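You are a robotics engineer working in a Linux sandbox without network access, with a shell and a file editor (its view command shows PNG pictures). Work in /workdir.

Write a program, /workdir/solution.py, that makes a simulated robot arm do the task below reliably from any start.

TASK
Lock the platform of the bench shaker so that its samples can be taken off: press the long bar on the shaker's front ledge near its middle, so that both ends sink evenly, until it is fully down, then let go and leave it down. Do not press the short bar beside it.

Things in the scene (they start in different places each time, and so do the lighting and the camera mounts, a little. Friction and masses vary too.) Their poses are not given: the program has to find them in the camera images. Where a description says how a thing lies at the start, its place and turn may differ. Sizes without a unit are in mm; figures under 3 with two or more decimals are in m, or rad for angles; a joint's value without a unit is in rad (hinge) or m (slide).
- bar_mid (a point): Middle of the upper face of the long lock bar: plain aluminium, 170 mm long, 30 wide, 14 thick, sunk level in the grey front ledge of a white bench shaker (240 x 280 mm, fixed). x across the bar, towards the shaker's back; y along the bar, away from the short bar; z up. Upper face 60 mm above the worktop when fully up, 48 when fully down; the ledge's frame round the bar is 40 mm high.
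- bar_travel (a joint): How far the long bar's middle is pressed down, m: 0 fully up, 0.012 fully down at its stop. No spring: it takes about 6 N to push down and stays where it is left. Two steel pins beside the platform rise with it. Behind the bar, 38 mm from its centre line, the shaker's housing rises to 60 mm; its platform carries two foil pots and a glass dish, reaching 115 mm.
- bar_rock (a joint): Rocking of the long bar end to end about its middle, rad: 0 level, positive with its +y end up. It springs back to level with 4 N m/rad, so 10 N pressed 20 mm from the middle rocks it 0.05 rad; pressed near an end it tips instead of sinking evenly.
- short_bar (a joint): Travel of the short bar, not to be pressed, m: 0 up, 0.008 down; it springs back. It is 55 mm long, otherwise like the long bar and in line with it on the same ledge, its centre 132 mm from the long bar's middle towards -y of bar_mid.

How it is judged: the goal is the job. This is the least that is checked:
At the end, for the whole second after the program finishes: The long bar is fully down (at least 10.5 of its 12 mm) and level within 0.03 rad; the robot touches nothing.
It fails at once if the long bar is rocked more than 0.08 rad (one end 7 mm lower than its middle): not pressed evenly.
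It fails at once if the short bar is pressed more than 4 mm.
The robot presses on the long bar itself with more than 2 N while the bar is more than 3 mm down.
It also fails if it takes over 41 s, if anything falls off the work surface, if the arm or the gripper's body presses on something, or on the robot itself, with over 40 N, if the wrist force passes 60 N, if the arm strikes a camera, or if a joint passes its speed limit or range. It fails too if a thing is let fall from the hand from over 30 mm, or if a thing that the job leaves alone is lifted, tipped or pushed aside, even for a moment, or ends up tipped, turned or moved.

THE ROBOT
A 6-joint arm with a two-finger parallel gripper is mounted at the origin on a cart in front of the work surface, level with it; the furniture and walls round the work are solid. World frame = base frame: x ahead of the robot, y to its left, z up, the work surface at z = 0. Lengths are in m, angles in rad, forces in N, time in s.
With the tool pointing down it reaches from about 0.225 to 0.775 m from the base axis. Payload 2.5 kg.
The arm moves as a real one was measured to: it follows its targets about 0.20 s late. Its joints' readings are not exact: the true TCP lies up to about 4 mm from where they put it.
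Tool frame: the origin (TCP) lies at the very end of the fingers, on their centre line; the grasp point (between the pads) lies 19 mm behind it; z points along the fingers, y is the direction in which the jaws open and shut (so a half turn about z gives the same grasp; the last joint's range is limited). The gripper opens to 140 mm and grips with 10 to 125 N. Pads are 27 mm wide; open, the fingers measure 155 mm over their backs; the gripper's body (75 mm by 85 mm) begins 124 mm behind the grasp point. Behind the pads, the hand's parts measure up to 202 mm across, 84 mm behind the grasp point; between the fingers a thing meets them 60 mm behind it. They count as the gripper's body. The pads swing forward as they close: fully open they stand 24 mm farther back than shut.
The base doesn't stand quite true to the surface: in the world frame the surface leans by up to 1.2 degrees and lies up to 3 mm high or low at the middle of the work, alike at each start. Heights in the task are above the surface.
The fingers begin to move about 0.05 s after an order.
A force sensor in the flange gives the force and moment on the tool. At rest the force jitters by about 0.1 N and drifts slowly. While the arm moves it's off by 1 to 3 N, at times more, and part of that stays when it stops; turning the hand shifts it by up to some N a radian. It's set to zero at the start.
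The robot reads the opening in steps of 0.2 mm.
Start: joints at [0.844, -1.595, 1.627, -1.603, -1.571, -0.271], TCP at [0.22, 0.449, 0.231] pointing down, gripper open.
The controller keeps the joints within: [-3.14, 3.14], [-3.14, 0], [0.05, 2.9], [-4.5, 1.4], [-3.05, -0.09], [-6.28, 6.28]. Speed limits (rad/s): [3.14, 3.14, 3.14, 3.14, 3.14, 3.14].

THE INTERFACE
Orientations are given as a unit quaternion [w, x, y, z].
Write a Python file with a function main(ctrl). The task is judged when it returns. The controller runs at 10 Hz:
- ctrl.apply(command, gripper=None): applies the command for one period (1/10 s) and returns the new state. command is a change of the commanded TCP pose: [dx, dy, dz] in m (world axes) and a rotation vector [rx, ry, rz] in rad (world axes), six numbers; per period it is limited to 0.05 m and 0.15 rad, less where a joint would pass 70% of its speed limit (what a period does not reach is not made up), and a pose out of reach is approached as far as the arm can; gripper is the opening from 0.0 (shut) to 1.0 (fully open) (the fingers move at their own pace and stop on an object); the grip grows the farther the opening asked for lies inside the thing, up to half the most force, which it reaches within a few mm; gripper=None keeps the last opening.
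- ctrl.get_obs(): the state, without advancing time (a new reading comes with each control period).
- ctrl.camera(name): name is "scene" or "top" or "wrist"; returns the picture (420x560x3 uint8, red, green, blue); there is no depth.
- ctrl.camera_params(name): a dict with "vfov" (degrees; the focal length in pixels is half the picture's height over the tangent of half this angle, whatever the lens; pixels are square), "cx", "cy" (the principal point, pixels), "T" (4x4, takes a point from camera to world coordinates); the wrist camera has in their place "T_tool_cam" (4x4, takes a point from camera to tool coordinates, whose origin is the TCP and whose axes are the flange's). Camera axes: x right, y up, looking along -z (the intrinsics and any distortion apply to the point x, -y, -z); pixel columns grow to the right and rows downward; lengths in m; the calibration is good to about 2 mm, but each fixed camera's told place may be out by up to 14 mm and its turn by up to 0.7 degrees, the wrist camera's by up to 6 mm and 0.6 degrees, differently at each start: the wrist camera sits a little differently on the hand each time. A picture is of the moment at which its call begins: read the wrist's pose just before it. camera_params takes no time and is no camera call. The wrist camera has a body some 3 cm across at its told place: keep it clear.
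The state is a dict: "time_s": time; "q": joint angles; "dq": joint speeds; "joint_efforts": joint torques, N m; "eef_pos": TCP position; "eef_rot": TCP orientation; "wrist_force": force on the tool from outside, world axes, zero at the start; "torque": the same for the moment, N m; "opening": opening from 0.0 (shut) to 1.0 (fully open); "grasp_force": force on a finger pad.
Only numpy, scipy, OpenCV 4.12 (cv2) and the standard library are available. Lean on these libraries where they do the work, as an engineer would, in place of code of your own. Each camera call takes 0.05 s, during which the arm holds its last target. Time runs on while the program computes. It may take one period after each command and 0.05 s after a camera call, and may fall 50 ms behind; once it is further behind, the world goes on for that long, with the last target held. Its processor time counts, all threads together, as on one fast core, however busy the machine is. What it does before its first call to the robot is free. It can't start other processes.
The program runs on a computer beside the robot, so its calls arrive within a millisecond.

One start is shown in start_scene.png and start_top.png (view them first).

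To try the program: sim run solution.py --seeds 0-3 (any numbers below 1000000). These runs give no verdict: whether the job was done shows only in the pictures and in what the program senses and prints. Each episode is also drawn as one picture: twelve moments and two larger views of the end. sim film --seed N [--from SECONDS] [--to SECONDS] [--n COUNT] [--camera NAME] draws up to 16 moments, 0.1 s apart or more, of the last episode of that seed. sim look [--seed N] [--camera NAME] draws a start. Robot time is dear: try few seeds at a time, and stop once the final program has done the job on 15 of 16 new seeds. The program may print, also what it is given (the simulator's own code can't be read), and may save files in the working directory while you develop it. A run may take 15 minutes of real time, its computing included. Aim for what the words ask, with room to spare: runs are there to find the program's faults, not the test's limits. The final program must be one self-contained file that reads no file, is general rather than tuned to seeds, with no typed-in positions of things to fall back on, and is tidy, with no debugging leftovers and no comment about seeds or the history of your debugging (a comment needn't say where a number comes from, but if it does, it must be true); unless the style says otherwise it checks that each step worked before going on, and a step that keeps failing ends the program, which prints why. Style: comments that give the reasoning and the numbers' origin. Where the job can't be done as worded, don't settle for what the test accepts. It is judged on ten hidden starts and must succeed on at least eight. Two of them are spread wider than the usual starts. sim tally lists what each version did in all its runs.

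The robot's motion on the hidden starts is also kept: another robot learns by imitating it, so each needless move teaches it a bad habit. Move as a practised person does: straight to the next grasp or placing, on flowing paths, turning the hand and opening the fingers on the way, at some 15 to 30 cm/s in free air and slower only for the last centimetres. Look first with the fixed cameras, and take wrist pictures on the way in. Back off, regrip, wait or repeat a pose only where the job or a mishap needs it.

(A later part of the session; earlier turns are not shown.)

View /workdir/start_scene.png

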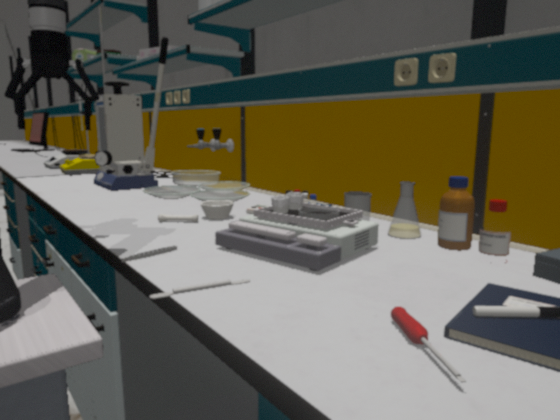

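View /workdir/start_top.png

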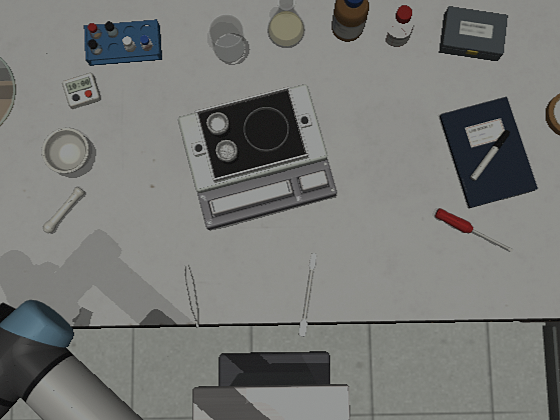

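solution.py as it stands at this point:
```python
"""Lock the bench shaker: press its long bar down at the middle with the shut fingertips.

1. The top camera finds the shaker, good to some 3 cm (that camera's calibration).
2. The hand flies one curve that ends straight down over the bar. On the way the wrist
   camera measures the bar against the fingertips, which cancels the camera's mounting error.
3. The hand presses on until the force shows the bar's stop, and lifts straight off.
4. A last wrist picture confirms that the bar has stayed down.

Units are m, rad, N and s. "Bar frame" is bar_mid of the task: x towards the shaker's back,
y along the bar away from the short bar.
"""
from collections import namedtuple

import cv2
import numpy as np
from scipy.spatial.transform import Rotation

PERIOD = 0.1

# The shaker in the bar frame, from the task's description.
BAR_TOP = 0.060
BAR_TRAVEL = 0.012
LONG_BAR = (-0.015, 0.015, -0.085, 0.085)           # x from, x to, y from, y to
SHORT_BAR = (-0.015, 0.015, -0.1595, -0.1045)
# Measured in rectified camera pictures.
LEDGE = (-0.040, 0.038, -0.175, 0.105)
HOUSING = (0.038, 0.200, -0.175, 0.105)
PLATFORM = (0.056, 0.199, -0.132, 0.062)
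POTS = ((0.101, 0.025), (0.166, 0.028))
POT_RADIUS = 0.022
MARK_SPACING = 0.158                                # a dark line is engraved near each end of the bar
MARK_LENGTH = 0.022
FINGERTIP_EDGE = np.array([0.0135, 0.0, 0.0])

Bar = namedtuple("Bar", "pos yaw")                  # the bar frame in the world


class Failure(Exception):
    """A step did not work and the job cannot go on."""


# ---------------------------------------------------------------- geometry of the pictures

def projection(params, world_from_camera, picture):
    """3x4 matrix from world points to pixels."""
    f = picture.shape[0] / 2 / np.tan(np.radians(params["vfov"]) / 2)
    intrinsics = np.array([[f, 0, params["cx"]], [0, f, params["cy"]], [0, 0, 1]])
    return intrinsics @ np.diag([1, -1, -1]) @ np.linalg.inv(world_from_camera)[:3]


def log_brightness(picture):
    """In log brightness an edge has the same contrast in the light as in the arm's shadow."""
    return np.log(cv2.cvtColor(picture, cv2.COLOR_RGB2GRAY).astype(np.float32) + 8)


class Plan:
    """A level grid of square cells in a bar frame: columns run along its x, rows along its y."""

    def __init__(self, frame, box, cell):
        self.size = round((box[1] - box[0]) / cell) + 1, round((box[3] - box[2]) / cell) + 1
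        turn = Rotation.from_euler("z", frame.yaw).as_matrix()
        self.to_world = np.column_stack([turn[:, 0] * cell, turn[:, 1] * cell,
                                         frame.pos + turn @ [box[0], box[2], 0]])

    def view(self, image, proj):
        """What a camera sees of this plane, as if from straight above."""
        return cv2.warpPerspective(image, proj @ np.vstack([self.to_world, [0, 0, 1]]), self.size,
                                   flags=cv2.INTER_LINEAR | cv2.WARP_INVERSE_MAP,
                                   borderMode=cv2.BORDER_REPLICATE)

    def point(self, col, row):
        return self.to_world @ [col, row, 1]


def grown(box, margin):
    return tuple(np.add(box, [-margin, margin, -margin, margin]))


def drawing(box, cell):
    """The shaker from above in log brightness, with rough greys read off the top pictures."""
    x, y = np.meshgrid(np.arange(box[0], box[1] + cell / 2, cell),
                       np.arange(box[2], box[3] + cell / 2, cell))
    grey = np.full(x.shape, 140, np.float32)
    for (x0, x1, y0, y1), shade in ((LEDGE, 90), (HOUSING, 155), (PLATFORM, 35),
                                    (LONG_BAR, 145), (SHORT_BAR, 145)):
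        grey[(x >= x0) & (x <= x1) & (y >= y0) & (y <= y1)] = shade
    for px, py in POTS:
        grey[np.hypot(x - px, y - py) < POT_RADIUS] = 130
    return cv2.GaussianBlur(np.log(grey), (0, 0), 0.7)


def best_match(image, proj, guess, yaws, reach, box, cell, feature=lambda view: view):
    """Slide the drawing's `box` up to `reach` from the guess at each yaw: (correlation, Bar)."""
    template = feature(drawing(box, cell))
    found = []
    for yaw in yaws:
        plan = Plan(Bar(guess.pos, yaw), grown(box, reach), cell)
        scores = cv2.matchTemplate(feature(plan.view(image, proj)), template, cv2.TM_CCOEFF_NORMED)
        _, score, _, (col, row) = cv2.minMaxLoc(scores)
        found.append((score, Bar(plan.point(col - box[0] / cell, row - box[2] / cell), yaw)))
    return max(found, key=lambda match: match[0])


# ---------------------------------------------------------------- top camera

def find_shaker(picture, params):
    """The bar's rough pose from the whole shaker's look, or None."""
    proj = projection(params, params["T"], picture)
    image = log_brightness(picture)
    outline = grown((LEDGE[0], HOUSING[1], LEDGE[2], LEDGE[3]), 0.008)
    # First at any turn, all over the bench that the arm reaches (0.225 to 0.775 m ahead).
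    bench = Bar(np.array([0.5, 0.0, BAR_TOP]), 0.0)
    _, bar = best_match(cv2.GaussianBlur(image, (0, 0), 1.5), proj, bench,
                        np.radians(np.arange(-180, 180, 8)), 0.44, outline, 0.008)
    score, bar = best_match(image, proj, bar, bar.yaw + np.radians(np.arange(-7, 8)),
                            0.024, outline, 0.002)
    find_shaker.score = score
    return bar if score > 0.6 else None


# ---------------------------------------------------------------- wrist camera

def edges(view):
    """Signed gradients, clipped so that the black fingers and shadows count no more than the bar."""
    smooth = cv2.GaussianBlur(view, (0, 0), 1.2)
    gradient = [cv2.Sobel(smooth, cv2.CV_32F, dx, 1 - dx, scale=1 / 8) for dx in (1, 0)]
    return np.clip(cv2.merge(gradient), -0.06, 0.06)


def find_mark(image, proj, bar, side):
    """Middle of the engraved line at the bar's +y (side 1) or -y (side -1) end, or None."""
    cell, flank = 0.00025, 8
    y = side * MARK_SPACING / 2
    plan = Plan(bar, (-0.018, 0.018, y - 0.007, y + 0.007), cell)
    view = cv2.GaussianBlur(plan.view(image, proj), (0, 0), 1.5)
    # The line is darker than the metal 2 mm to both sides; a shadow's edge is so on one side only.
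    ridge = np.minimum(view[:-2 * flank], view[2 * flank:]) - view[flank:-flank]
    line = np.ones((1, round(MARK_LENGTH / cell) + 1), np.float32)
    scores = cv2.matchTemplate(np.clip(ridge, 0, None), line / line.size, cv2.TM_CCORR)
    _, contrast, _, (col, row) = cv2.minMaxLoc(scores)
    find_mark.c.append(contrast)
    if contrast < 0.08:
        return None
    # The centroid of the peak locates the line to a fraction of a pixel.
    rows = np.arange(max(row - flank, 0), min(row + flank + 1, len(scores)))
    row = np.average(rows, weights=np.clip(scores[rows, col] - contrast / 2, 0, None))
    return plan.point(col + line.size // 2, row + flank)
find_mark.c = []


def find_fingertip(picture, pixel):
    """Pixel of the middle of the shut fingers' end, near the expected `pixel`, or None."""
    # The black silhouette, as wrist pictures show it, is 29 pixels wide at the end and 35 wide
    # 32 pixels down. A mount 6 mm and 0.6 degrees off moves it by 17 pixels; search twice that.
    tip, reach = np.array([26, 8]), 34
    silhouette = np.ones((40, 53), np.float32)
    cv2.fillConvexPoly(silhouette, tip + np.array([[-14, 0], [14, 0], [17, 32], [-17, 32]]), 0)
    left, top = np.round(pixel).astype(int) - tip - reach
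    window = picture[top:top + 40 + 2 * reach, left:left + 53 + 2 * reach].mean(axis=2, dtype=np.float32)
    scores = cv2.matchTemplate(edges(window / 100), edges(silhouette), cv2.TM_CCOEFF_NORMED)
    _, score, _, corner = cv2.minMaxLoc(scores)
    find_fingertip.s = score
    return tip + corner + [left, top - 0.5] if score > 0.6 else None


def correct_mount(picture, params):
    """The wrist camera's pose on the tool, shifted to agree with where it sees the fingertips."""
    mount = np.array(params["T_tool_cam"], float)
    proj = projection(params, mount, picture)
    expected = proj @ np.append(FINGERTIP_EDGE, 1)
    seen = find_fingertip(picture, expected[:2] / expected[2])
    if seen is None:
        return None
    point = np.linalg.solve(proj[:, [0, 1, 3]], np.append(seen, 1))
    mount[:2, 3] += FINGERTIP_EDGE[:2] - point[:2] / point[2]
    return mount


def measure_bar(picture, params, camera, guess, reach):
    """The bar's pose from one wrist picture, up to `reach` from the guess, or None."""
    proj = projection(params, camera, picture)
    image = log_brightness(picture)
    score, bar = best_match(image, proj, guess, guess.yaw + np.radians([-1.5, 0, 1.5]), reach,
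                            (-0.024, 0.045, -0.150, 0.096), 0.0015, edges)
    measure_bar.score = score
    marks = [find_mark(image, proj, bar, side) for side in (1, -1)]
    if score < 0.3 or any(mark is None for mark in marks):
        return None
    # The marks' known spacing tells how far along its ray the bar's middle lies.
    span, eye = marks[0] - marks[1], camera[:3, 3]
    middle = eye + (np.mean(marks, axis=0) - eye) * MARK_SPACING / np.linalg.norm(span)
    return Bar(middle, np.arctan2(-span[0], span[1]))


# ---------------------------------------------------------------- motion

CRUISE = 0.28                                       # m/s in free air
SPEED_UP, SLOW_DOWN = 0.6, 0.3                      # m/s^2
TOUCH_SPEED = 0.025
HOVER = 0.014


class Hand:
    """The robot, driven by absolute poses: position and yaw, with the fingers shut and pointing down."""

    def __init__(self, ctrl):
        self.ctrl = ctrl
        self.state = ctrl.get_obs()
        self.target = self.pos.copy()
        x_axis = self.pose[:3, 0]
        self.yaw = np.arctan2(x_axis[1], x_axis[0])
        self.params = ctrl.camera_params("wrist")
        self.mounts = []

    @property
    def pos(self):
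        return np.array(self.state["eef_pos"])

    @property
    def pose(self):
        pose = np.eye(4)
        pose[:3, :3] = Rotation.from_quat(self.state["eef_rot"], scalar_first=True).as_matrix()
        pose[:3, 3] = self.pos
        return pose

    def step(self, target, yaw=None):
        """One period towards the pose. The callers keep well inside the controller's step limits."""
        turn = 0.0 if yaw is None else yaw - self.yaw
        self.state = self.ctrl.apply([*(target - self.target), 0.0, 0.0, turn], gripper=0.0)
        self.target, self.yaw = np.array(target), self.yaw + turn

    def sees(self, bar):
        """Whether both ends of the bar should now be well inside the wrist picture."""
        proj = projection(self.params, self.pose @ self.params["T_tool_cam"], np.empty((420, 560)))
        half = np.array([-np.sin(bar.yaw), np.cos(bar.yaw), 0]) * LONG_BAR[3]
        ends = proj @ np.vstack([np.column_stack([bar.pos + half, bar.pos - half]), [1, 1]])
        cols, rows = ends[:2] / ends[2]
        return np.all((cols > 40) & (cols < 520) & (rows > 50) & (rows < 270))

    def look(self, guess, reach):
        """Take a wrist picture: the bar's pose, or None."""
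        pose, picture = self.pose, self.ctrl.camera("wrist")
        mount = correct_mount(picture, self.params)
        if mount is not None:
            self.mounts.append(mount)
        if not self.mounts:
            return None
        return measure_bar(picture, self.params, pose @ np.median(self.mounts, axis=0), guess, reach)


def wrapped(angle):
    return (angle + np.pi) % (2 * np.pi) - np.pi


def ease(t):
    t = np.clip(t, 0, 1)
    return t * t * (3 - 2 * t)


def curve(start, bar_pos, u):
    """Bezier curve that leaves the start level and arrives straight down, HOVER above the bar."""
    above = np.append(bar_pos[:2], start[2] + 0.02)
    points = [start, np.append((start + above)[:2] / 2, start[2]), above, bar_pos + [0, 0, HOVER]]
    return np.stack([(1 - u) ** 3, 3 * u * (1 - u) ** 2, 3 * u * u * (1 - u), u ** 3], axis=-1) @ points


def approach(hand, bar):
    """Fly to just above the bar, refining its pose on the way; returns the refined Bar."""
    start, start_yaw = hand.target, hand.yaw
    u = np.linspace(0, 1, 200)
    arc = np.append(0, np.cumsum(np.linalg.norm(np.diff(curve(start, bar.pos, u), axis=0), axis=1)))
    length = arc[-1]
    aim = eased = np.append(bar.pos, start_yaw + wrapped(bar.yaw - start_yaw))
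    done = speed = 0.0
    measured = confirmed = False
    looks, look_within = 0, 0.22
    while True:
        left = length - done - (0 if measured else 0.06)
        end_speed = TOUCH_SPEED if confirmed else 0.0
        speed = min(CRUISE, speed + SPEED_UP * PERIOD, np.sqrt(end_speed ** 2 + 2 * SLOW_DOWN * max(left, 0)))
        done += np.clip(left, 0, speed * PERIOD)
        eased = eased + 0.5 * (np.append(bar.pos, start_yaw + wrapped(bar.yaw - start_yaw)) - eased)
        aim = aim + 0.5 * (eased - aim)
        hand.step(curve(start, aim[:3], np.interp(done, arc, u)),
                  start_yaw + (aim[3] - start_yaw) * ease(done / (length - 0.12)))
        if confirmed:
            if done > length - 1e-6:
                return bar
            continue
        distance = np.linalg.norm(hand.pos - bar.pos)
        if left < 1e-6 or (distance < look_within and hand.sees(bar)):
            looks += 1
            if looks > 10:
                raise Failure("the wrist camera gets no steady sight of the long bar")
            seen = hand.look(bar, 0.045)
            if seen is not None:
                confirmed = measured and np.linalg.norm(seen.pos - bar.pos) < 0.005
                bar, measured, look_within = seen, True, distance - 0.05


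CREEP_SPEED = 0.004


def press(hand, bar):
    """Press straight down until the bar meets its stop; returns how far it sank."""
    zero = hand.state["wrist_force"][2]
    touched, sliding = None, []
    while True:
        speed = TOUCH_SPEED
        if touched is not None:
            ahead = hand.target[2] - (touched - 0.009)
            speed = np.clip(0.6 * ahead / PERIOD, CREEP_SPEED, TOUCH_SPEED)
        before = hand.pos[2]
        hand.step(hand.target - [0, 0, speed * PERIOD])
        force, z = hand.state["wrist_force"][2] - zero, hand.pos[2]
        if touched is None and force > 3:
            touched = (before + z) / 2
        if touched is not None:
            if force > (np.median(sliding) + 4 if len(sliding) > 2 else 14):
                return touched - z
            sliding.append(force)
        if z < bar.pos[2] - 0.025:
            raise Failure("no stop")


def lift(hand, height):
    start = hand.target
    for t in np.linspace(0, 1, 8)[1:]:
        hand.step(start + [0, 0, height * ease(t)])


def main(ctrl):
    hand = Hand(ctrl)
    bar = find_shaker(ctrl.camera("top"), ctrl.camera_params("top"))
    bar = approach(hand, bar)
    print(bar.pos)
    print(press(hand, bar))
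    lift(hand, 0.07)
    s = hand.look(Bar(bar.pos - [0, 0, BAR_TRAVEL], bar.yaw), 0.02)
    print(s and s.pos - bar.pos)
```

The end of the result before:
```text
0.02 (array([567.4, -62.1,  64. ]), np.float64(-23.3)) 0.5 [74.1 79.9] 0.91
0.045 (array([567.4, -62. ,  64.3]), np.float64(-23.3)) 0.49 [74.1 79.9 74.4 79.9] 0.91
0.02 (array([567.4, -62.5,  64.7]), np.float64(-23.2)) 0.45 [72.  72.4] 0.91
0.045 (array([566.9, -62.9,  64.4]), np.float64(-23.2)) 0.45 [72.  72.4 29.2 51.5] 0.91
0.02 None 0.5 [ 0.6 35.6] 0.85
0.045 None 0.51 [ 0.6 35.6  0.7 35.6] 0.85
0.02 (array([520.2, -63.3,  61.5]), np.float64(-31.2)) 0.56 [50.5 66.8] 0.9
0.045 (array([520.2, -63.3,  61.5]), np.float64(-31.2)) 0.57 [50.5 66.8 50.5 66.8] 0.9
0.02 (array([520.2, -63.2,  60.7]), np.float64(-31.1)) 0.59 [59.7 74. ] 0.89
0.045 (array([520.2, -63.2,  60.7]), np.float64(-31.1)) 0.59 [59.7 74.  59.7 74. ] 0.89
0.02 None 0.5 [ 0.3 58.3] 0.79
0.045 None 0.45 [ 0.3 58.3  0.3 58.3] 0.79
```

```bash
cd /workdir; cat > t3.py <<'E'
exec(open('t2.py').read().split('for f in')[0])
R=[]
for f in sorted(glob.glob('d/run_*')):
    D=pickle.load(open(f,'rb'));I=D['I']
    g=find_shaker(I[0][2],I[0][3])
    for k,(n,o,im,p) in enumerate(I[1:]):
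        if k==len(I)-2:g=Bar(g.pos-[0,0,.012],g.yaw)
        cam=tool(o)@correct_mount(im,p);proj=projection(p,cam,im)
        s,b=best_match(log_brightness(im),proj,g,g.yaw+np.radians([-1.5,0,1.5]),.045,(-0.024, 0.045, -0.150, 0.096),.0015,edges)
        v=Plan(b,(-.03,.05,-.17,.11),.0004).view(im,proj).copy()
        for y in (-.079,.079):cv2.circle(v,(75,int((y+.17)/.0004)),3,(255,0,0),-1)
        R.append(v);print(b.pos*1e3)
        g=measure_bar(im,p,cam,g,.045) or g
cv2.imwrite('z.png',np.hstack(R)[...,::-1])
E
python3 t3.py
```

View /workdir/z.png

```text
[567.2 -66.4  60. ]
[566.4 -68.1  64.3]
[564.5 -71.7  52.4]
[519.8 -65.   60. ]
[519.9 -66.6  61.5]
[514.3 -70.2  48.7]
```

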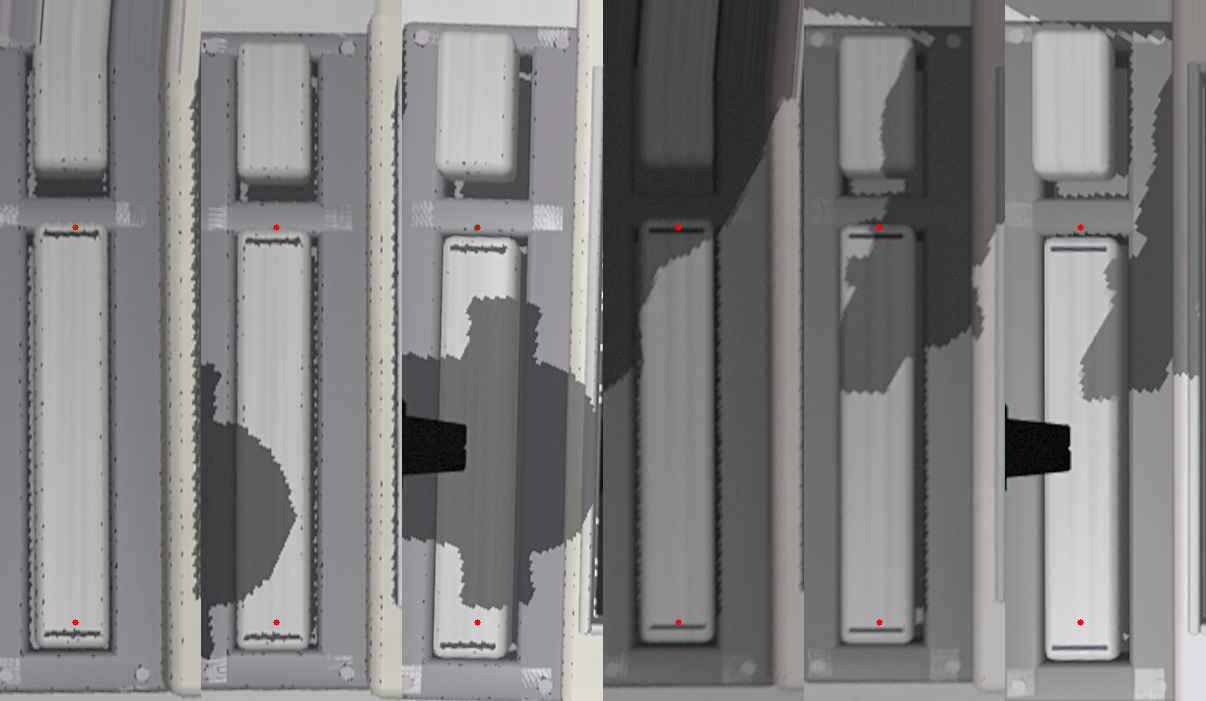

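```bash
cd /workdir; python3 - <<'E'
s=open('solution.py').read()
s=s.replace('''    return cv2.GaussianBlur(np.log(grey), (0, 0), 0.7)
''','''    if cell <= MARK_WIDTH:
        grey[(abs(x) < MARK_LENGTH / 2) & (abs(abs(y) - MARK_SPACING / 2) < MARK_WIDTH / 2)] = 40
    return cv2.GaussianBlur(np.log(grey), (0, 0), 0.7)
''').replace("MARK_LENGTH = 0.022\n","MARK_LENGTH, MARK_WIDTH = 0.022, 0.0015\n").replace("(-0.024, 0.045, -0.150, 0.096), 0.0015, edges)","(-0.024, 0.045, -0.125, 0.094), 0.001, edges)\n    measure_bar.b = bar")
open('solution.py','w').write(s)
E
cat > t4.py <<'E'
exec(open('t2.py').read().split('for f in')[0])
cv2.setNumThreads(1)
rng=np.random.default_rng(0)
E=[]
for f in sorted(glob.glob('d/pr_*')):
    D=pickle.load(open(f,'rb'));E.append((D['top'],D['tp'],[(o,im,D['wp']) for o,im in D['L'][1:7]]))
for f in sorted(glob.glob('d/run_*')):
    I=pickle.load(open(f,'rb'))['I'];E.append((I[0][2],I[0][3],[i[1:] for i in I[1:-1]]))
for top,tp,L in E:
    g=find_shaker(top,tp);print('top',round(find_shaker.score,2))
    for o,im,p in L:
        cam=tool(o)@correct_mount(im,p);r=measure_bar(im,p,cam,g,.045)
        if r is None: print('NONE');continue
        e=[];c=[];sc=[];find_mark.c=[];t=time.process_time()
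        for k in range(12):
            z=.06+rng.uniform(-.003,.003);gg=Bar(np.r_[r.pos[:2]+rng.uniform(-.03,.03,2),z],r.yaw+rng.uniform(-.04,.04))
            b=measure_bar(im,p,cam,gg,.045);sc.append(measure_bar.score)
            e.append(abs(b.pos-r.pos) if b else [9]*3)
            q=cam[:3,3]+(r.pos-cam[:3,3])*(z-cam[2,3])/(r.pos[2]-cam[2,3])
            c.append(abs(Rotation.from_euler('z',-r.yaw).apply(measure_bar.b.pos-q))[:2])
        print('  off',(r.pos-g.pos)*1e3,'err',np.max(e,0)*1e3,'coarse',np.max(c,0)*1e3,'score %.2f mark %.2f tip %.2f t %.3f'%(min(sc),min(find_mark.c),find_fingertip.s,(time.process_time()-t)/12))
E
python3 t4.py
```

```text
top 0.93
  off [-4.8  1.8  2.5] err [0.2 0.2 0. ] coarse [1.9 0.4] score 0.54 mark 0.82 tip 0.90 t 0.018
  off [-5.2  1.1  3.1] err [0.1 0.1 0.1] coarse [1.1 0.5] score 0.56 mark 0.81 tip 0.89 t 0.017
  off [-5.5  0.4  3.4] err [0.1 0.1 0.1] coarse [1.8 0.6] score 0.67 mark 0.81 tip 0.89 t 0.018
  off [-5.6 -0.3  3.4] err [0.1 0.1 0.1] coarse [2.5 0.6] score 0.69 mark 0.76 tip 0.75 t 0.018
  off [-6.3 -0.2  3.5] err [0.1 0.1 0. ] coarse [2.9 0.8] score 0.64 mark 0.75 tip 0.72 t 0.019
  off [-6.3 -0.5  3.6] err [0.1 0.1 0. ] coarse [3.  0.6] score 0.62 mark 0.75 tip 0.79 t 0.018
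top 0.9
  off [ 11.8 -15.9   2.7] err [0.1 0.1 0.1] coarse [2.1 0.6] score 0.58 mark 0.53 tip 0.88 t 0.016
  off [ 12.6 -15.2   3.7] err [0.1 0.1 0.1] coarse [2.  0.5] score 0.62 mark 0.52 tip 0.74 t 0.019
  off [ 11.5 -15.9   4.4] err [0.1 0.  0.1] coarse [2.4 0.5] score 0.59 mark 0.52 tip 0.76 t 0.019
  off [ 11.5 -16.    4.9] err [0.1 0.1 0.1] coarse [2.6 0.5] score 0.61 mark 0.52 tip 0.74 t 0.018
  off [ 11.9 -15.9   5. ] err [0.1 0.1 0.4] coarse [2.7 2.8] score 0.55 mark 0.52 tip 0.75 t 0.018
  off [ 11.4 -16.2   5.1] err [0.1 0.3 0.6] coarse [2.8 2.9] score 0.54 mark 0.52 tip 0.74 t 0.019
top 0.93
  off [ 3.5 -3.7 -0.3] err [0.1 0.1 0.1] coarse [1.  0.7] score 0.53 mark 0.70 tip 0.78 t 0.019
  off [ 3.4 -4.1  0.5] err [0.1 0.  0. ] coarse [2.2 0.8] score 0.47 mark 0.67 tip 0.89 t 0.019
  off [ 3.2 -4.4  0.8] err [0.1 0.  0.1] coarse [2.1 0.4] score 0.57 mark 0.68 tip 0.91 t 0.019
  off [ 3.  -4.8  0.9] err [0.1 0.  0.1] coarse [2.7 0.6] score 0.65 mark 0.66 tip 0.81 t 0.018
  off [ 2.9 -5.2  0.9] err [0.1 0.  0.1] coarse [2.4 0.6] score 0.63 mark 0.66 tip 0.80 t 0.020
  off [ 2.8 -5.3  1.1] err [0.1 0.  0. ] coarse [2.6 0.5] score 0.63 mark 0.64 tip 0.85 t 0.018
top 0.9
  off [ 1.5 15.2  4.3] err [0.1 0.1 0.1] coarse [1.5 0.7] score 0.44 mark 0.74 tip 0.91 t 0.020
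  off [ 1.4 14.8  4.8] err [9000. 9000. 9000.] coarse [49.7 32.1] score 0.38 mark 0.00 tip 0.91 t 0.019
top 0.93
  off [-10.2  -4.2   1.5] err [0.1 0.1 0.1] coarse [1.4 0.6] score 0.52 mark 0.49 tip 0.90 t 0.018
  off [-10.1  -4.2   0.7] err [0.1 0.1 0.1] coarse [2.4 0.6] score 0.54 mark 0.58 tip 0.89 t 0.019
```

```bash
cd /workdir; cat > t5.py <<'E'
exec(open('t4.py').read().split('for top,tp,L')[0])
def mk(w,sig=1.2,clip=.06):
    def f(v):
        s=cv2.GaussianBlur(v,(0,0),sig)
        g=[np.clip(cv2.Sobel(s,cv2.CV_32F,dx,1-dx,scale=1/8),-clip,clip) for dx in (1,0)]
        r=np.zeros_like(v);r[2:-2]=np.clip(np.minimum(v[:-4],v[4:])-v[2:-2],0,.25)
        return cv2.merge(g+[w*cv2.blur(r,(5,3))])
    return f
for box in [(-0.024, 0.045, -0.125, 0.094),(-0.021, 0.021, -0.125, 0.091),(-0.021, 0.021, -0.091, 0.091)]:
 for w,sig in [(0,1.2),(0,2),(1,1.2),(2,1.2),(2,2),(4,1.2)]:
  f=mk(w,sig);T=f(drawing(box,.001));res=[]
  for top,tp,L in E:
    g=find_shaker(top,tp)
    for o,im,p in L:
        cam=tool(o)@correct_mount(im,p);r=measure_bar(im,p,cam,g,.02+.01);pr=projection(p,cam,im)
        for dy in (-.012,.012):
          S=cv2.matchTemplate(f(Plan(Bar(r.pos+[0,0,dy/3],r.yaw+dy),grown(box,.075),.001).view(log_brightness(im),pr)),T,cv2.TM_CCOEFF_NORMED)
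          a=S[72:79,71:80].max();S[70:81,68:83]=0;res.append((a,S.max()))
  res=np.array(res);print(box,w,sig,'true %.2f false %.2f ratio %.2f'%(res[:,0].min(),res[:,1].max(),(res[:,0]/res[:,1]).min()))
E
python3 t5.py
```

```text
(-0.024, 0.045, -0.125, 0.094) 0 1.2 true 0.36 false 0.61 ratio 0.84
(-0.024, 0.045, -0.125, 0.094) 0 2 true 0.44 false 0.69 ratio 0.86
(-0.024, 0.045, -0.125, 0.094) 1 1.2 true 0.36 false 0.56 ratio 0.92
(-0.024, 0.045, -0.125, 0.094) 2 1.2 true 0.38 false 0.45 ratio 1.16
(-0.024, 0.045, -0.125, 0.094) 2 2 true 0.42 false 0.50 ratio 1.07
(-0.024, 0.045, -0.125, 0.094) 4 1.2 true 0.40 false 0.37 ratio 1.32
(-0.021, 0.021, -0.125, 0.091) 0 1.2 true 0.32 false 0.59 ratio 0.72
(-0.021, 0.021, -0.125, 0.091) 0 2 true 0.43 false 0.72 ratio 0.79
(-0.021, 0.021, -0.125, 0.091) 1 1.2 true 0.34 false 0.51 ratio 0.82
(-0.021, 0.021, -0.125, 0.091) 2 1.2 true 0.38 false 0.46 ratio 1.10
(-0.021, 0.021, -0.125, 0.091) 2 2 true 0.43 false 0.53 ratio 1.06
(-0.021, 0.021, -0.125, 0.091) 4 1.2 true 0.40 false 0.46 ratio 1.24
(-0.021, 0.021, -0.091, 0.091) 0 1.2 true 0.30 false 0.63 ratio 0.65
(-0.021, 0.021, -0.091, 0.091) 0 2 true 0.41 false 0.78 ratio 0.70
(-0.021, 0.021, -0.091, 0.091) 1 1.2 true 0.33 false 0.53 ratio 0.78
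(-0.021, 0.021, -0.091, 0.091) 2 1.2 true 0.39 false 0.47 ratio 1.11
(-0.021, 0.021, -0.091, 0.091) 2 2 true 0.42 false 0.54 ratio 1.03
(-0.021, 0.021, -0.091, 0.091) 4 1.2 true 0.40 false 0.47 ratio 1.26
```

```bash
cd /workdir; cat > t5.py <<'E'
exec(open('t4.py').read().split('for top,tp,L')[0])
c=.0005
for cap,ln,mode in [(.3,37,0),(.5,37,0),(1,37,0),(1,29,1),(1,37,1),(1,37,2)]:
  res=[]
  for top,tp,L in E:
    g=find_shaker(top,tp)
    for o,im,p in L:
        cam=tool(o)@correct_mount(im,p);r=measure_bar(im,p,cam,g,.03);pr=projection(p,cam,im)
        for dy in (-.035,.035):
          v=Plan(Bar(r.pos+[0,0,dy/4],r.yaw+dy),(-.075,.075,-.154,.154),c).view(log_brightness(im),pr)
          v=cv2.GaussianBlur(v,(0,0),.8) if mode<2 else cv2.blur(v,(7,1))
          R=np.zeros_like(v);R[4:-4]=np.clip(np.minimum(v[:-8],v[8:])-v[4:-4],0,cap)
          if mode==0:R=cv2.blur(R,(ln,1))
          else:R=cv2.erode(cv2.dilate(cv2.blur(R,(7,1)),np.ones((3,1))),np.ones((1,ln-6)))
          R=cv2.dilate(R,np.ones((11,11)))
          S=np.minimum(R[:-316],R[316:])
          a=S[135:166,130:171].max();S[130:171,115:186]=0;res.append((a,S.max()))
  res=np.array(res)+1e-4;print(cap,ln,mode,'true %.2f false %.2f ratio %.2f'%(res[:,0].min(),res[:,1].max(),(res[:,0]/res[:,1]).min()))
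E
python3 t5.py
```

```text
0.3 37 0 true 0.30 false 0.16 ratio 1.84
0.5 37 0 true 0.44 false 0.24 ratio 2.10
1 37 0 true 0.46 false 0.29 ratio 2.67
1 29 1 true 0.48 false 0.25 ratio 2.12
1 37 1 true 0.47 false 0.25 ratio 2.12
1 37 2 true 0.54 false 0.26 ratio 2.29
```

```bash
cd /workdir; cat > solution.py <<'E'
"""Lock the bench shaker: press its long bar down at the middle with the shut fingertips.

1. The top camera finds the shaker, good to some 3 cm (that camera's calibration).
2. The hand flies one curve that ends straight down over the bar. On the way the wrist
   camera measures the bar against the fingertips, which cancels its own mounting error.
3. The hand presses on until the force shows the bar's stop, and lifts straight off.
4. A last wrist picture confirms that the bar has stayed down.

The jaws are turned along the bar: the 27 mm wide pads then lie across the 30 mm bar, and the
hand's narrow side faces the housing and the samples.

Units are m, rad, N and s. The "bar frame" is the task's bar_mid: x towards the shaker's back,
y along the bar away from the short bar.
"""
from collections import namedtuple

import cv2
import numpy as np
from scipy.spatial.transform import Rotation

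# From the task's description. Boxes are (x from, x to, y from, y to) in the bar frame.
PERIOD = 0.1
PICTURE_WIDTH, PICTURE_HEIGHT = 560, 420
BAR_TOP = 0.060
BAR_TRAVEL = 0.012
LONG_BAR = (-0.015, 0.015, -0.085, 0.085)
SHORT_BAR = (-0.015, 0.015, -0.1595, -0.1045)
FINGERTIP_EDGE = np.array([0.0135, 0.0, 0.0])  # tool frame: the 27 mm pads' edge nearest the camera

# Measured in rectified camera pictures.
LEDGE = (-0.040, 0.038, -0.175, 0.105)
HOUSING = (0.038, 0.200, -0.175, 0.105)
PLATFORM = (0.056, 0.199, -0.132, 0.062)
POTS, POT_RADIUS = ((0.101, 0.025), (0.166, 0.028)), 0.022
MARK_SPACING, MARK_LENGTH = 0.158, 0.022       # a dark line crosses the long bar near each end

# Flight: a brisk human pace, braking more gently than it starts.
CRUISE = 0.28
SPEED_UP, SLOW_DOWN = 0.6, 0.3
HOVER = 0.012          # the press starts this far above the bar: twice the camera's 6 mm error
LIFT = 0.06            # high enough for the fingers not to hide the bar's ends

# Pressing. The arm runs 0.2 s behind its target and, against the stop, was measured to build
# some 20 N for each mm of that lead. So the stop must be met at a creep.
TOUCH_SPEED = 0.020    # lead and one period come to 6 mm, half the bar's travel
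CREEP_SPEED = 0.004    # keeps the peak force near 15 N
CREEP_DEPTH = 0.009    # the target creeps from this far below the touch
TOUCH_FORCE = 3.0      # half the 6 N that moves the bar
STOP_RISE = 4.0        # rise over the sliding force, which is steady within 1 N

Bar = namedtuple("Bar", "pos yaw")             # the bar frame in the world


class Failure(Exception):
    """A step did not work and the job cannot go on."""


# ---------------------------------------------------------------- geometry of the pictures

def projection(params, camera_pose):
    """3x4 matrix from points to pixels, in the frame in which the camera's pose is given."""
    f = PICTURE_HEIGHT / 2 / np.tan(np.radians(params["vfov"]) / 2)
    intrinsics = np.array([[f, 0, params["cx"]], [0, f, params["cy"]], [0, 0, 1]])
    return intrinsics @ np.diag([1, -1, -1]) @ np.linalg.inv(camera_pose)[:3]


def log_brightness(picture):
    """In log brightness a feature has the same contrast in the light as in the arm's shadow."""
    return np.log(cv2.cvtColor(picture, cv2.COLOR_RGB2GRAY).astype(np.float32) + 8)


def grown(box, margin):
    return tuple(np.add(box, [-margin, margin, -margin, margin]))


class Plan:
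    """A level grid of square cells over a box in a bar frame: columns along x, rows along y."""

    def __init__(self, frame, box, cell):
        self.size = round((box[1] - box[0]) / cell) + 1, round((box[3] - box[2]) / cell) + 1
        turn = Rotation.from_euler("z", frame.yaw).as_matrix()
        self.to_world = np.column_stack([turn[:, 0] * cell, turn[:, 1] * cell,
                                         frame.pos + turn @ [box[0], box[2], 0]])

    def view(self, image, proj):
        """What a camera sees of this plane, as if from straight above."""
        return cv2.warpPerspective(image, proj @ np.vstack([self.to_world, [0, 0, 1]]), self.size,
                                   flags=cv2.INTER_LINEAR | cv2.WARP_INVERSE_MAP,
                                   borderMode=cv2.BORDER_REPLICATE)

    def point(self, col, row):
        return self.to_world @ [col, row, 1]


# ---------------------------------------------------------------- top camera

def shaker_drawing(box, cell):
    """The shaker from above in log brightness, with rough greys of the top pictures."""
    x, y = np.meshgrid(np.arange(box[0], box[1] + cell / 2, cell),
                       np.arange(box[2], box[3] + cell / 2, cell))
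    grey = np.full(x.shape, 140, np.float32)
    for (x0, x1, y0, y1), shade in ((LEDGE, 90), (HOUSING, 155), (PLATFORM, 35),
                                    (LONG_BAR, 145), (SHORT_BAR, 145)):
        grey[(x >= x0) & (x <= x1) & (y >= y0) & (y <= y1)] = shade
    for pot_x, pot_y in POTS:
        grey[np.hypot(x - pot_x, y - pot_y) < POT_RADIUS] = 130
    return cv2.GaussianBlur(np.log(grey), (0, 0), 0.7)


def match_shaker(image, proj, centre, yaws, reach, cell):
    """Slide the drawing up to `reach` from `centre` at each yaw: the best (correlation, Bar)."""
    box = grown((LEDGE[0], HOUSING[1], LEDGE[2], LEDGE[3]), 0.008)
    drawing = shaker_drawing(box, cell)
    matches = []
    for yaw in yaws:
        plan = Plan(Bar(centre, yaw), grown(box, reach), cell)
        scores = cv2.matchTemplate(plan.view(image, proj), drawing, cv2.TM_CCOEFF_NORMED)
        _, score, _, (col, row) = cv2.minMaxLoc(scores)
        matches.append((score, Bar(plan.point(col - box[0] / cell, row - box[2] / cell), yaw)))
    return max(matches, key=lambda match: match[0])


def find_shaker(ctrl):
    """The bar's rough pose. The whole shaker is matched, as the bar alone is faint in some light."""
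    params = ctrl.camera_params("top")
    proj = projection(params, params["T"])
    mid_reach = np.array([0.5, 0.0, BAR_TOP])  # the arm reaches from 0.225 to 0.775 m
    for _ in range(3):
        image = log_brightness(ctrl.camera("top"))
        # Coarsely over the whole bench at any turn, then finely round the best of that.
        _, bar = match_shaker(cv2.GaussianBlur(image, (0, 0), 1.5), proj, mid_reach,
                              np.radians(np.arange(-180, 180, 8)), 0.44, 0.008)
        score, bar = match_shaker(image, proj, bar.pos, bar.yaw + np.radians(np.arange(-7, 8)),
                                  0.024, 0.002)
        if score > 0.65:                       # the shaker scores about 0.9
            return bar
    raise Failure(f"the top camera does not show the shaker (best match {score:.2f})")


# ---------------------------------------------------------------- wrist camera

def edges(image):
    """Signed gradients, clipped so that an edge counts alike on a light and a dark background."""
    smooth = cv2.GaussianBlur(image, (0, 0), 1.2)
    gradient = [cv2.Sobel(smooth, cv2.CV_32F, dx, 1 - dx, scale=1 / 8) for dx in (1, 0)]
    return np.clip(cv2.merge(gradient), -6, 6)


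def find_fingertip(picture, expected):
    """Pixel of the middle of the shut fingers' end, near the expected pixel, or None."""
    # Wrist pictures show a black silhouette, 29 pixels wide at the end and 35 wide 32 pixels
    # down. A mount 6 mm and 0.6 degrees off moves it by 17 pixels; twice that is searched.
    tip, reach = np.array([26, 8]), 34
    silhouette = np.full((40, 53), 100, np.float32)
    cv2.fillConvexPoly(silhouette, tip + np.array([[-14, 0], [14, 0], [17, 32], [-17, 32]]), 0)
    left, top = np.round(expected).astype(int) - tip - reach
    height, width = np.add(silhouette.shape, 2 * reach)
    window = picture[top:top + height, left:left + width].mean(axis=2, dtype=np.float32)
    scores = cv2.matchTemplate(edges(window), edges(silhouette), cv2.TM_CCOEFF_NORMED)
    _, score, _, corner = cv2.minMaxLoc(scores)
    # The fingers score 0.7 to 0.9. Their outline lies half a pixel above the first black row.
    return tip + corner + [left, top - 0.5] if score > 0.6 else None


def correct_mount(picture, params):
    """The camera's pose on the tool, shifted to agree with where it sees the fingertips, or None."""
    mount = np.array(params["T_tool_cam"], float)
    proj = projection(params, mount)
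    expected = proj @ np.append(FINGERTIP_EDGE, 1)
    seen = find_fingertip(picture, expected[:2] / expected[2])
    if seen is None:
        return None
    point = np.linalg.solve(proj[:, [0, 1, 3]], np.append(seen, 1))  # in the tool's plane z = 0
    mount[:2, 3] += FINGERTIP_EDGE[:2] - point[:2] / point[2]
    return mount


def mark_scores(view, cell):
    """For each cell of a plan view, the contrast of a thin dark line across the bar centred there."""
    flank = round(0.002 / cell)
    view = cv2.GaussianBlur(view, (0, 0), 0.0004 / cell)
    # A mark is darker than the metal 2 mm to both sides; a shadow's edge is so on one side only.
    ridge = np.zeros_like(view)
    ridge[flank:-flank] = np.minimum(view[:-2 * flank], view[2 * flank:]) - view[flank:-flank]
    return cv2.blur(np.clip(ridge, 0, 1), (round(MARK_LENGTH / cell) + 1, 1))


def locate_mark(image, proj, near):
    """Middle of the mark within some 4 mm of the pose `near`, or None."""
    cell = 0.00025
    plan = Plan(near, (-0.020, 0.020, -0.006, 0.006), cell)
    scores = mark_scores(plan.view(image, proj), cell)
    _, contrast, _, (col, row) = cv2.minMaxLoc(scores)
    if contrast < 0.15:                        # the marks score 0.45 and more
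        return None
    # The centroid of the peak places the line to a fraction of a pixel.
    rows = np.arange(max(row - 6, 0), min(row + 7, len(scores)))
    row = np.average(rows, weights=np.clip(scores[rows, col] - contrast / 2, 0, None))
    return plan.point(col, row)


def measure_bar(picture, params, camera_pose, guess, reach):
    """The bar's pose from its two marks in a wrist picture, up to `reach` from the guess, or None."""
    proj, image = projection(params, camera_pose), log_brightness(picture)
    cell, half = 0.0005, MARK_SPACING / 2
    plan = Plan(guess, grown((0, 0, -half, half), reach), cell)
    # Each mark gets 2.5 mm of slack for the guess's height and turn. A place scores only as much
    # as the weaker of its two marks, so that single dark lines (gaps, rims) do not count.
    slack, apart = 5, round(MARK_SPACING / cell)
    scores = mark_scores(plan.view(image, proj), cell)
    scores = cv2.dilate(scores, np.ones((2 * slack + 1, 2 * slack + 1)))
    pairs = np.minimum(scores[:-apart], scores[apart:])
    _, _, _, (col, row) = cv2.minMaxLoc(cv2.blur(pairs, (slack, slack)))
    marks = [locate_mark(image, proj, Bar(plan.point(col, r), guess.yaw)) for r in (row + apart, row)]
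    if any(mark is None for mark in marks):
        return None
    # The marks' known spacing tells how far along its ray the bar's middle lies.
    span, eye = marks[0] - marks[1], camera_pose[:3, 3]
    middle = eye + (np.mean(marks, axis=0) - eye) * MARK_SPACING / np.linalg.norm(span)
    if abs(middle[2] - guess.pos[2]) > 0.015:  # more than the camera, bench and arm can be out
        return None
    return Bar(middle, np.arctan2(-span[0], span[1]))


# ---------------------------------------------------------------- the robot

class Hand:
    """The robot, driven by absolute position and yaw, with the fingers shut and pointing down."""

    def __init__(self, ctrl):
        self.ctrl = ctrl
        self.state = ctrl.get_obs()
        self.target = self.pos
        self.yaw = np.arctan2(self.pose[1, 0], self.pose[0, 0])
        self.params = ctrl.camera_params("wrist")
        self.mounts = []                       # the camera's pose on the tool, from each picture
        self.forces = []                       # upward force after each period

    @property
    def pos(self):
        return np.array(self.state["eef_pos"])

    @property
    def pose(self):
        pose = np.eye(4)
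        pose[:3, :3] = Rotation.from_quat(self.state["eef_rot"], scalar_first=True).as_matrix()
        pose[:3, 3] = self.pos
        return pose

    def step(self, target, yaw=None):
        """Command the pose for one period. Callers keep well inside the controller's step limits."""
        turn = 0.0 if yaw is None else yaw - self.yaw
        self.state = self.ctrl.apply([*(target - self.target), 0.0, 0.0, turn], gripper=0.0)
        self.target, self.yaw = np.array(target), self.yaw + turn
        self.forces.append(self.state["wrist_force"][2])

    def glide(self, goal, periods):
        """A short straight move that starts and ends softly."""
        start = self.target
        for i in range(periods):
            self.step(start + (goal - start) * ease((i + 1) / periods))

    def has_in_view(self, bar):
        """Whether the bar's ends should lie in the wrist picture, with room for the guess's error."""
        proj = projection(self.params, self.pose @ self.params["T_tool_cam"])
        half = np.array([-np.sin(bar.yaw), np.cos(bar.yaw), 0]) * LONG_BAR[3]
        ends = proj @ np.vstack([np.column_stack([bar.pos + half, bar.pos - half]), [1, 1]])
        cols, rows = ends[:2] / ends[2]
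        margin, knuckle_row = 40, 280          # the hand fills the picture below that row
        return np.all((cols > margin) & (cols < PICTURE_WIDTH - margin)
                      & (rows > margin) & (rows < knuckle_row))

    def look(self, guess, reach):
        """Take a wrist picture, straight after a step so that the pose is fresh: a Bar or None."""
        pose, picture = self.pose, self.ctrl.camera("wrist")
        mount = correct_mount(picture, self.params)
        if mount is not None:
            self.mounts.append(mount)
        if not self.mounts:
            return None
        return measure_bar(picture, self.params, pose @ np.median(self.mounts, axis=0), guess, reach)


def ease(t):
    t = np.clip(t, 0, 1)
    return t * t * (3 - 2 * t)


def curve(start, bar_pos, u):
    """Bezier curve that leaves the start level and arrives straight down, HOVER above the bar.

    From the start's height it stays above the 115 mm samples until it is within 1 cm of the
    vertical through the bar."""
    above = np.append(bar_pos[:2], start[2] + 0.02)
    points = [start, np.append((start + above)[:2] / 2, start[2]), above, bar_pos + [0, 0, HOVER]]
    weights = [(1 - u) ** 3, 3 * u * (1 - u) ** 2, 3 * u * u * (1 - u), u ** 3]
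    return np.stack(weights, axis=-1) @ points


# ---------------------------------------------------------------- the steps of the job

def approach(hand, bar):
    """Fly to just above the bar, measuring it on the way, and return the measured Bar.

    The flight runs on into the press once two wrist pictures agree. Without any sight of the
    bar it stops 6 cm short, and with only one it stops at its end, to look again."""
    start, start_yaw = hand.target, hand.yaw

    def goal():
        """The bar's position and the shortest turn of the hand to it."""
        return np.append(bar.pos, (bar.yaw - start_yaw + np.pi) % (2 * np.pi) - np.pi)

    u = np.linspace(0, 1, 200)
    arc = np.append(0, np.cumsum(np.linalg.norm(np.diff(curve(start, bar.pos, u), axis=0), axis=1)))
    length = arc[-1]
    # The turn is over before the last 12 cm. Eased, it peaks at 1.5 times its mean rate, and
    # that is held to 1.3 rad/s of the controller's 1.5 by flying slower if need be.
    turn_length = length - 0.12
    cruise = min(CRUISE, 1.3 * turn_length / (1.5 * max(abs(goal()[3]), 0.1)))

    aim = half_smoothed = goal()
    done = speed = 0.0
    measured = confirmed = False
    looks, look_within = 0, 0.22               # first look: early enough to steer out 3 cm
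    while not (confirmed and done > length - 1e-6):
        left = max(length - done - (0 if measured else 0.06), 0)
        end_speed = TOUCH_SPEED if confirmed else 0.0
        speed = min(cruise, speed + SPEED_UP * PERIOD, np.sqrt(end_speed ** 2 + 2 * SLOW_DOWN * left))
        done += min(left, speed * PERIOD)
        # Smoothed twice, a new measurement bends the path without a kink.
        half_smoothed = (half_smoothed + goal()) / 2
        aim = (aim + half_smoothed) / 2
        hand.step(curve(start, aim[:3], np.interp(done, arc, u)),
                  start_yaw + aim[3] * ease(done / turn_length))

        distance = np.linalg.norm(hand.pos - bar.pos)
        if not confirmed and (left < 1e-6 or (distance < look_within and hand.has_in_view(bar))):
            looks += 1
            if looks > 15:
                raise Failure("the wrist camera gets no steady sight of the long bar")
            seen = hand.look(bar, reach=0.055)  # the top camera's 3 cm and half a mark, with room
            if seen is not None:
                confirmed = measured and np.linalg.norm(seen.pos - bar.pos) < 0.005
                bar, measured, look_within = seen, True, distance - 0.05
    if np.linalg.norm((hand.pos - bar.pos)[:2]) > 0.015:
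        raise Failure("the arm does not reach the long bar")
    return bar


def press(hand, bar, top_speed):
    """Press straight down on the bar's middle until it meets its stop; True if the stop was felt."""
    zero = np.median(hand.forces[-3:])         # the flight and the turn shift the sensor's zero
    creep_from = bar.pos[2] - BAR_TRAVEL       # by the camera, in case the touch goes unfelt
    sliding = []
    while hand.target[2] > bar.pos[2] - BAR_TRAVEL - HOVER:
        speed = np.clip(0.6 * (hand.target[2] - creep_from) / PERIOD, CREEP_SPEED, top_speed)
        # Any remainder of the last correction is taken up before the fingers touch.
        xy = hand.target[:2] if sliding else (hand.target[:2] + bar.pos[:2]) / 2
        z_before = hand.pos[2]
        hand.step(np.append(xy, hand.target[2] - speed * PERIOD))
        force = hand.forces[-1] - zero
        # Until the sliding force is known, twice the bar's 6 N and a little counts as the stop.
        if force > (np.median(sliding) + STOP_RISE if len(sliding) > 2 else 14):
            return True
        if force > TOUCH_FORCE:
            if not sliding:
                creep_from = max(creep_from, (z_before + hand.pos[2]) / 2 - CREEP_DEPTH)
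            sliding.append(force)
    return False


def inspect(hand, bar):
    """Measure the pressed bar; `bar` is its pose before the press."""
    halfway = Bar(bar.pos - [0, 0, BAR_TRAVEL / 2], bar.yaw)  # finds it whether up or down
    for _ in range(4):
        seen = hand.look(halfway, reach=0.025)
        if seen is not None:
            return seen
        hand.step(hand.target)
    raise Failure("the bar was pressed, but the wrist camera cannot confirm that it is down")


def lock_shaker(ctrl):
    hand = Hand(ctrl)
    bar = now = approach(hand, find_shaker(ctrl))
    # A second press creeps all the way, as little of the travel may be left.
    for attempt, top_speed in enumerate((TOUCH_SPEED, CREEP_SPEED)):
        if attempt:
            hand.glide(now.pos + [0, 0, HOVER], periods=8)
        felt_stop = press(hand, now, top_speed)
        hand.glide(hand.target + [0, 0, LIFT], periods=7)
        now = inspect(hand, bar)
        sunk = bar.pos[2] - now.pos[2]
        # The stop is the proof of "fully down". The camera, good to 1 or 2 mm in depth, shows
        # that it was the bar's stop and that the bar has stayed there.
        if felt_stop and sunk > BAR_TRAVEL - 0.003:
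            print(f"Locked: the bar met its stop and is seen {sunk * 1000:.1f} mm lower.")
            return
    raise Failure(f"after two presses the bar is seen {sunk * 1000:.1f} mm lower, "
                  f"and its stop was {'felt' if felt_stop else 'not felt'}")


def main(ctrl):
    try:
        lock_shaker(ctrl)
    except Failure as failure:
        print(f"Stopped: {failure}.")
E
cat > t4.py <<'E'
import pickle,glob,cv2,numpy as np,time,sys
from solution import *
np.set_printoptions(precision=1,suppress=True);cv2.setNumThreads(1)
def tool(o):
    T=np.eye(4);T[:3,:3]=Rotation.from_quat(o['eef_rot'],scalar_first=True).as_matrix();T[:3,3]=o['eef_pos'];return T
class F:
    def __init__(s,i,p):s.i=i;s.p=p
    def camera(s,n):return s.i
    def camera_params(s,n):return s.p
rng=np.random.default_rng(0);E=[]
for f in sorted(glob.glob('d/pr_*')):
    D=pickle.load(open(f,'rb'));E.append((D['top'],D['tp'],[(o,im,D['wp']) for o,im in D['L'][1:7]],0))
for f in sorted(glob.glob('d/run_*')):
    I=pickle.load(open(f,'rb'))['I'];E.append((I[0][2],I[0][3],[i[1:] for i in I[1:]],1))
for top,tp,L,run in E[int(sys.argv[1]):]:
    g=find_shaker(F(top,tp));print('top',g.pos*1e3,round(np.degrees(g.yaw)))
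    for j,(o,im,p) in enumerate(L):
        dz=-.006*(run and j==len(L)-1)
        m=correct_mount(im,p)
        if m is None: print('NO TIP');continue
        cam=tool(o)@m;r=measure_bar(im,p,cam,Bar(g.pos+[0,0,dz],g.yaw),.055)
        if r is None: print('NONE');continue
        e=[];t=time.process_time()
        for k in range(20):
            gg=Bar(r.pos+np.r_[rng.uniform(-.03,.03,2),rng.uniform(-.009,.009)],r.yaw+rng.uniform(-.045,.045))
            b=measure_bar(im,p,cam,gg,.055)
            e.append(abs(b.pos-r.pos) if b else [np.nan]*3)
        print('  pos',r.pos*1e3,'%.1f'%np.degrees(r.yaw),'err',np.nanmax(e,0)*1e3,'miss',np.isnan(e).sum()//3,'mount',(m-p['T_tool_cam'])[:2,3]*1e3,'t %.3f'%((time.process_time()-t)/20))
E
python3 t4.py 0
```

```text
top [559.5  -4.6  60. ] -44
  pos [554.6  -2.8  62.5] -43.2 err [1.5 1.2 0.4] miss 0 mount [ 5.  -2.1] t 0.003
  pos [554.3  -3.5  63.2] -43.0 err [0.1 0.1 0. ] miss 0 mount [ 5.  -2.1] t 0.003
  pos [554.1  -4.2  63.4] -42.9 err [0.2 0.1 0.1] miss 0 mount [ 5.  -2.1] t 0.004
  pos [553.9  -4.9  63.4] -42.9 err [0.1 0.1 0.1] miss 0 mount [ 5.5 -2.1] t 0.003
  pos [553.3  -5.   63.5] -43.0 err [0.1 0.1 0.1] miss 0 mount [ 5.  -2.1] t 0.003
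  pos [553.2  -5.2  63.6] -42.9 err [0.1 0.1 0. ] miss 0 mount [ 5.  -2.1] t 0.003
top [470.4  55.1  60. ] 32
  pos [482.3  39.2  62.7] 33.2 err [0.2 0.1 0.1] miss 0 mount [3.4 4. ] t 0.003
  pos [483.   39.8  63.7] 33.1 err [0.1 0.1 0.1] miss 0 mount [4.4 4. ] t 0.004
  pos [481.9  39.2  64.4] 33.3 err [0.1 0.1 0.1] miss 0 mount [3.4 4. ] t 0.004
  pos [481.8  39.   64.9] 33.2 err [0.1 0.1 0.1] miss 0 mount [3.4 4. ] t 0.003
  pos [482.3  39.3  65. ] 33.2 err [0.1 0.1 0.1] miss 0 mount [3.9 4. ] t 0.003
  pos [481.9  38.9  65.1] 33.2 err [0.1 0.1 0. ] miss 0 mount [3.4 4. ] t 0.004
top [510.5  74.9  60. ] -18
  pos [514.   71.2  59.7] -17.8 err [0.2 0.1 0.1] miss 0 mount [3.4 4. ] t 0.004
  pos [513.9  70.9  60.5] -17.8 err [0.1 0.  0.1] miss 0 mount [3.4 4. ] t 0.004
  pos [513.6  70.5  60.8] -17.8 err [0.1 0.  0.1] miss 0 mount [3.4 4. ] t 0.003
  pos [513.5  70.1  60.9] -17.7 err [0.1 0.  0. ] miss 0 mount [3.4 4. ] t 0.004
  pos [513.4  69.8  60.9] -17.7 err [0.1 0.  0.1] miss 0 mount [3.4 4. ] t 0.003
  pos [513.3  69.6  61.1] -17.6 err [0.1 0.  0. ] miss 0 mount [3.4 4. ] t 0.004
top [565.9 -77.2  60. ] -23
  pos [567.4 -62.   64.3] -23.3 err [0.2 0.1 0.1] miss 0 mount [ 1.3 -0.6] t 0.003
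  pos [567.3 -62.4  64.8] -23.3 err [0.4 0.2 0.1] miss 0 mount [ 1.3 -0.6] t 0.004
  pos [566.9 -63.1  53.7] -23.2 err [0.1 0.1 0.1] miss 0 mount [ 1.3 -0.6] t 0.004
top [530.3 -59.1  60. ] -31
  pos [520.2 -63.3  61.5] -31.2 err [ 3.7  5.6 16. ] miss 0 mount [ 5.  -2.1] t 0.003
  pos [520.2 -63.2  60.7] -31.3 err [0.1 0.1 0.1] miss 0 mount [ 5.  -2.1] t 0.004
  pos [519.4 -62.4  51.4] -31.3 err [0.1 0.1 0. ] miss 0 mount [ 4.4 -2.1] t 0.003
```

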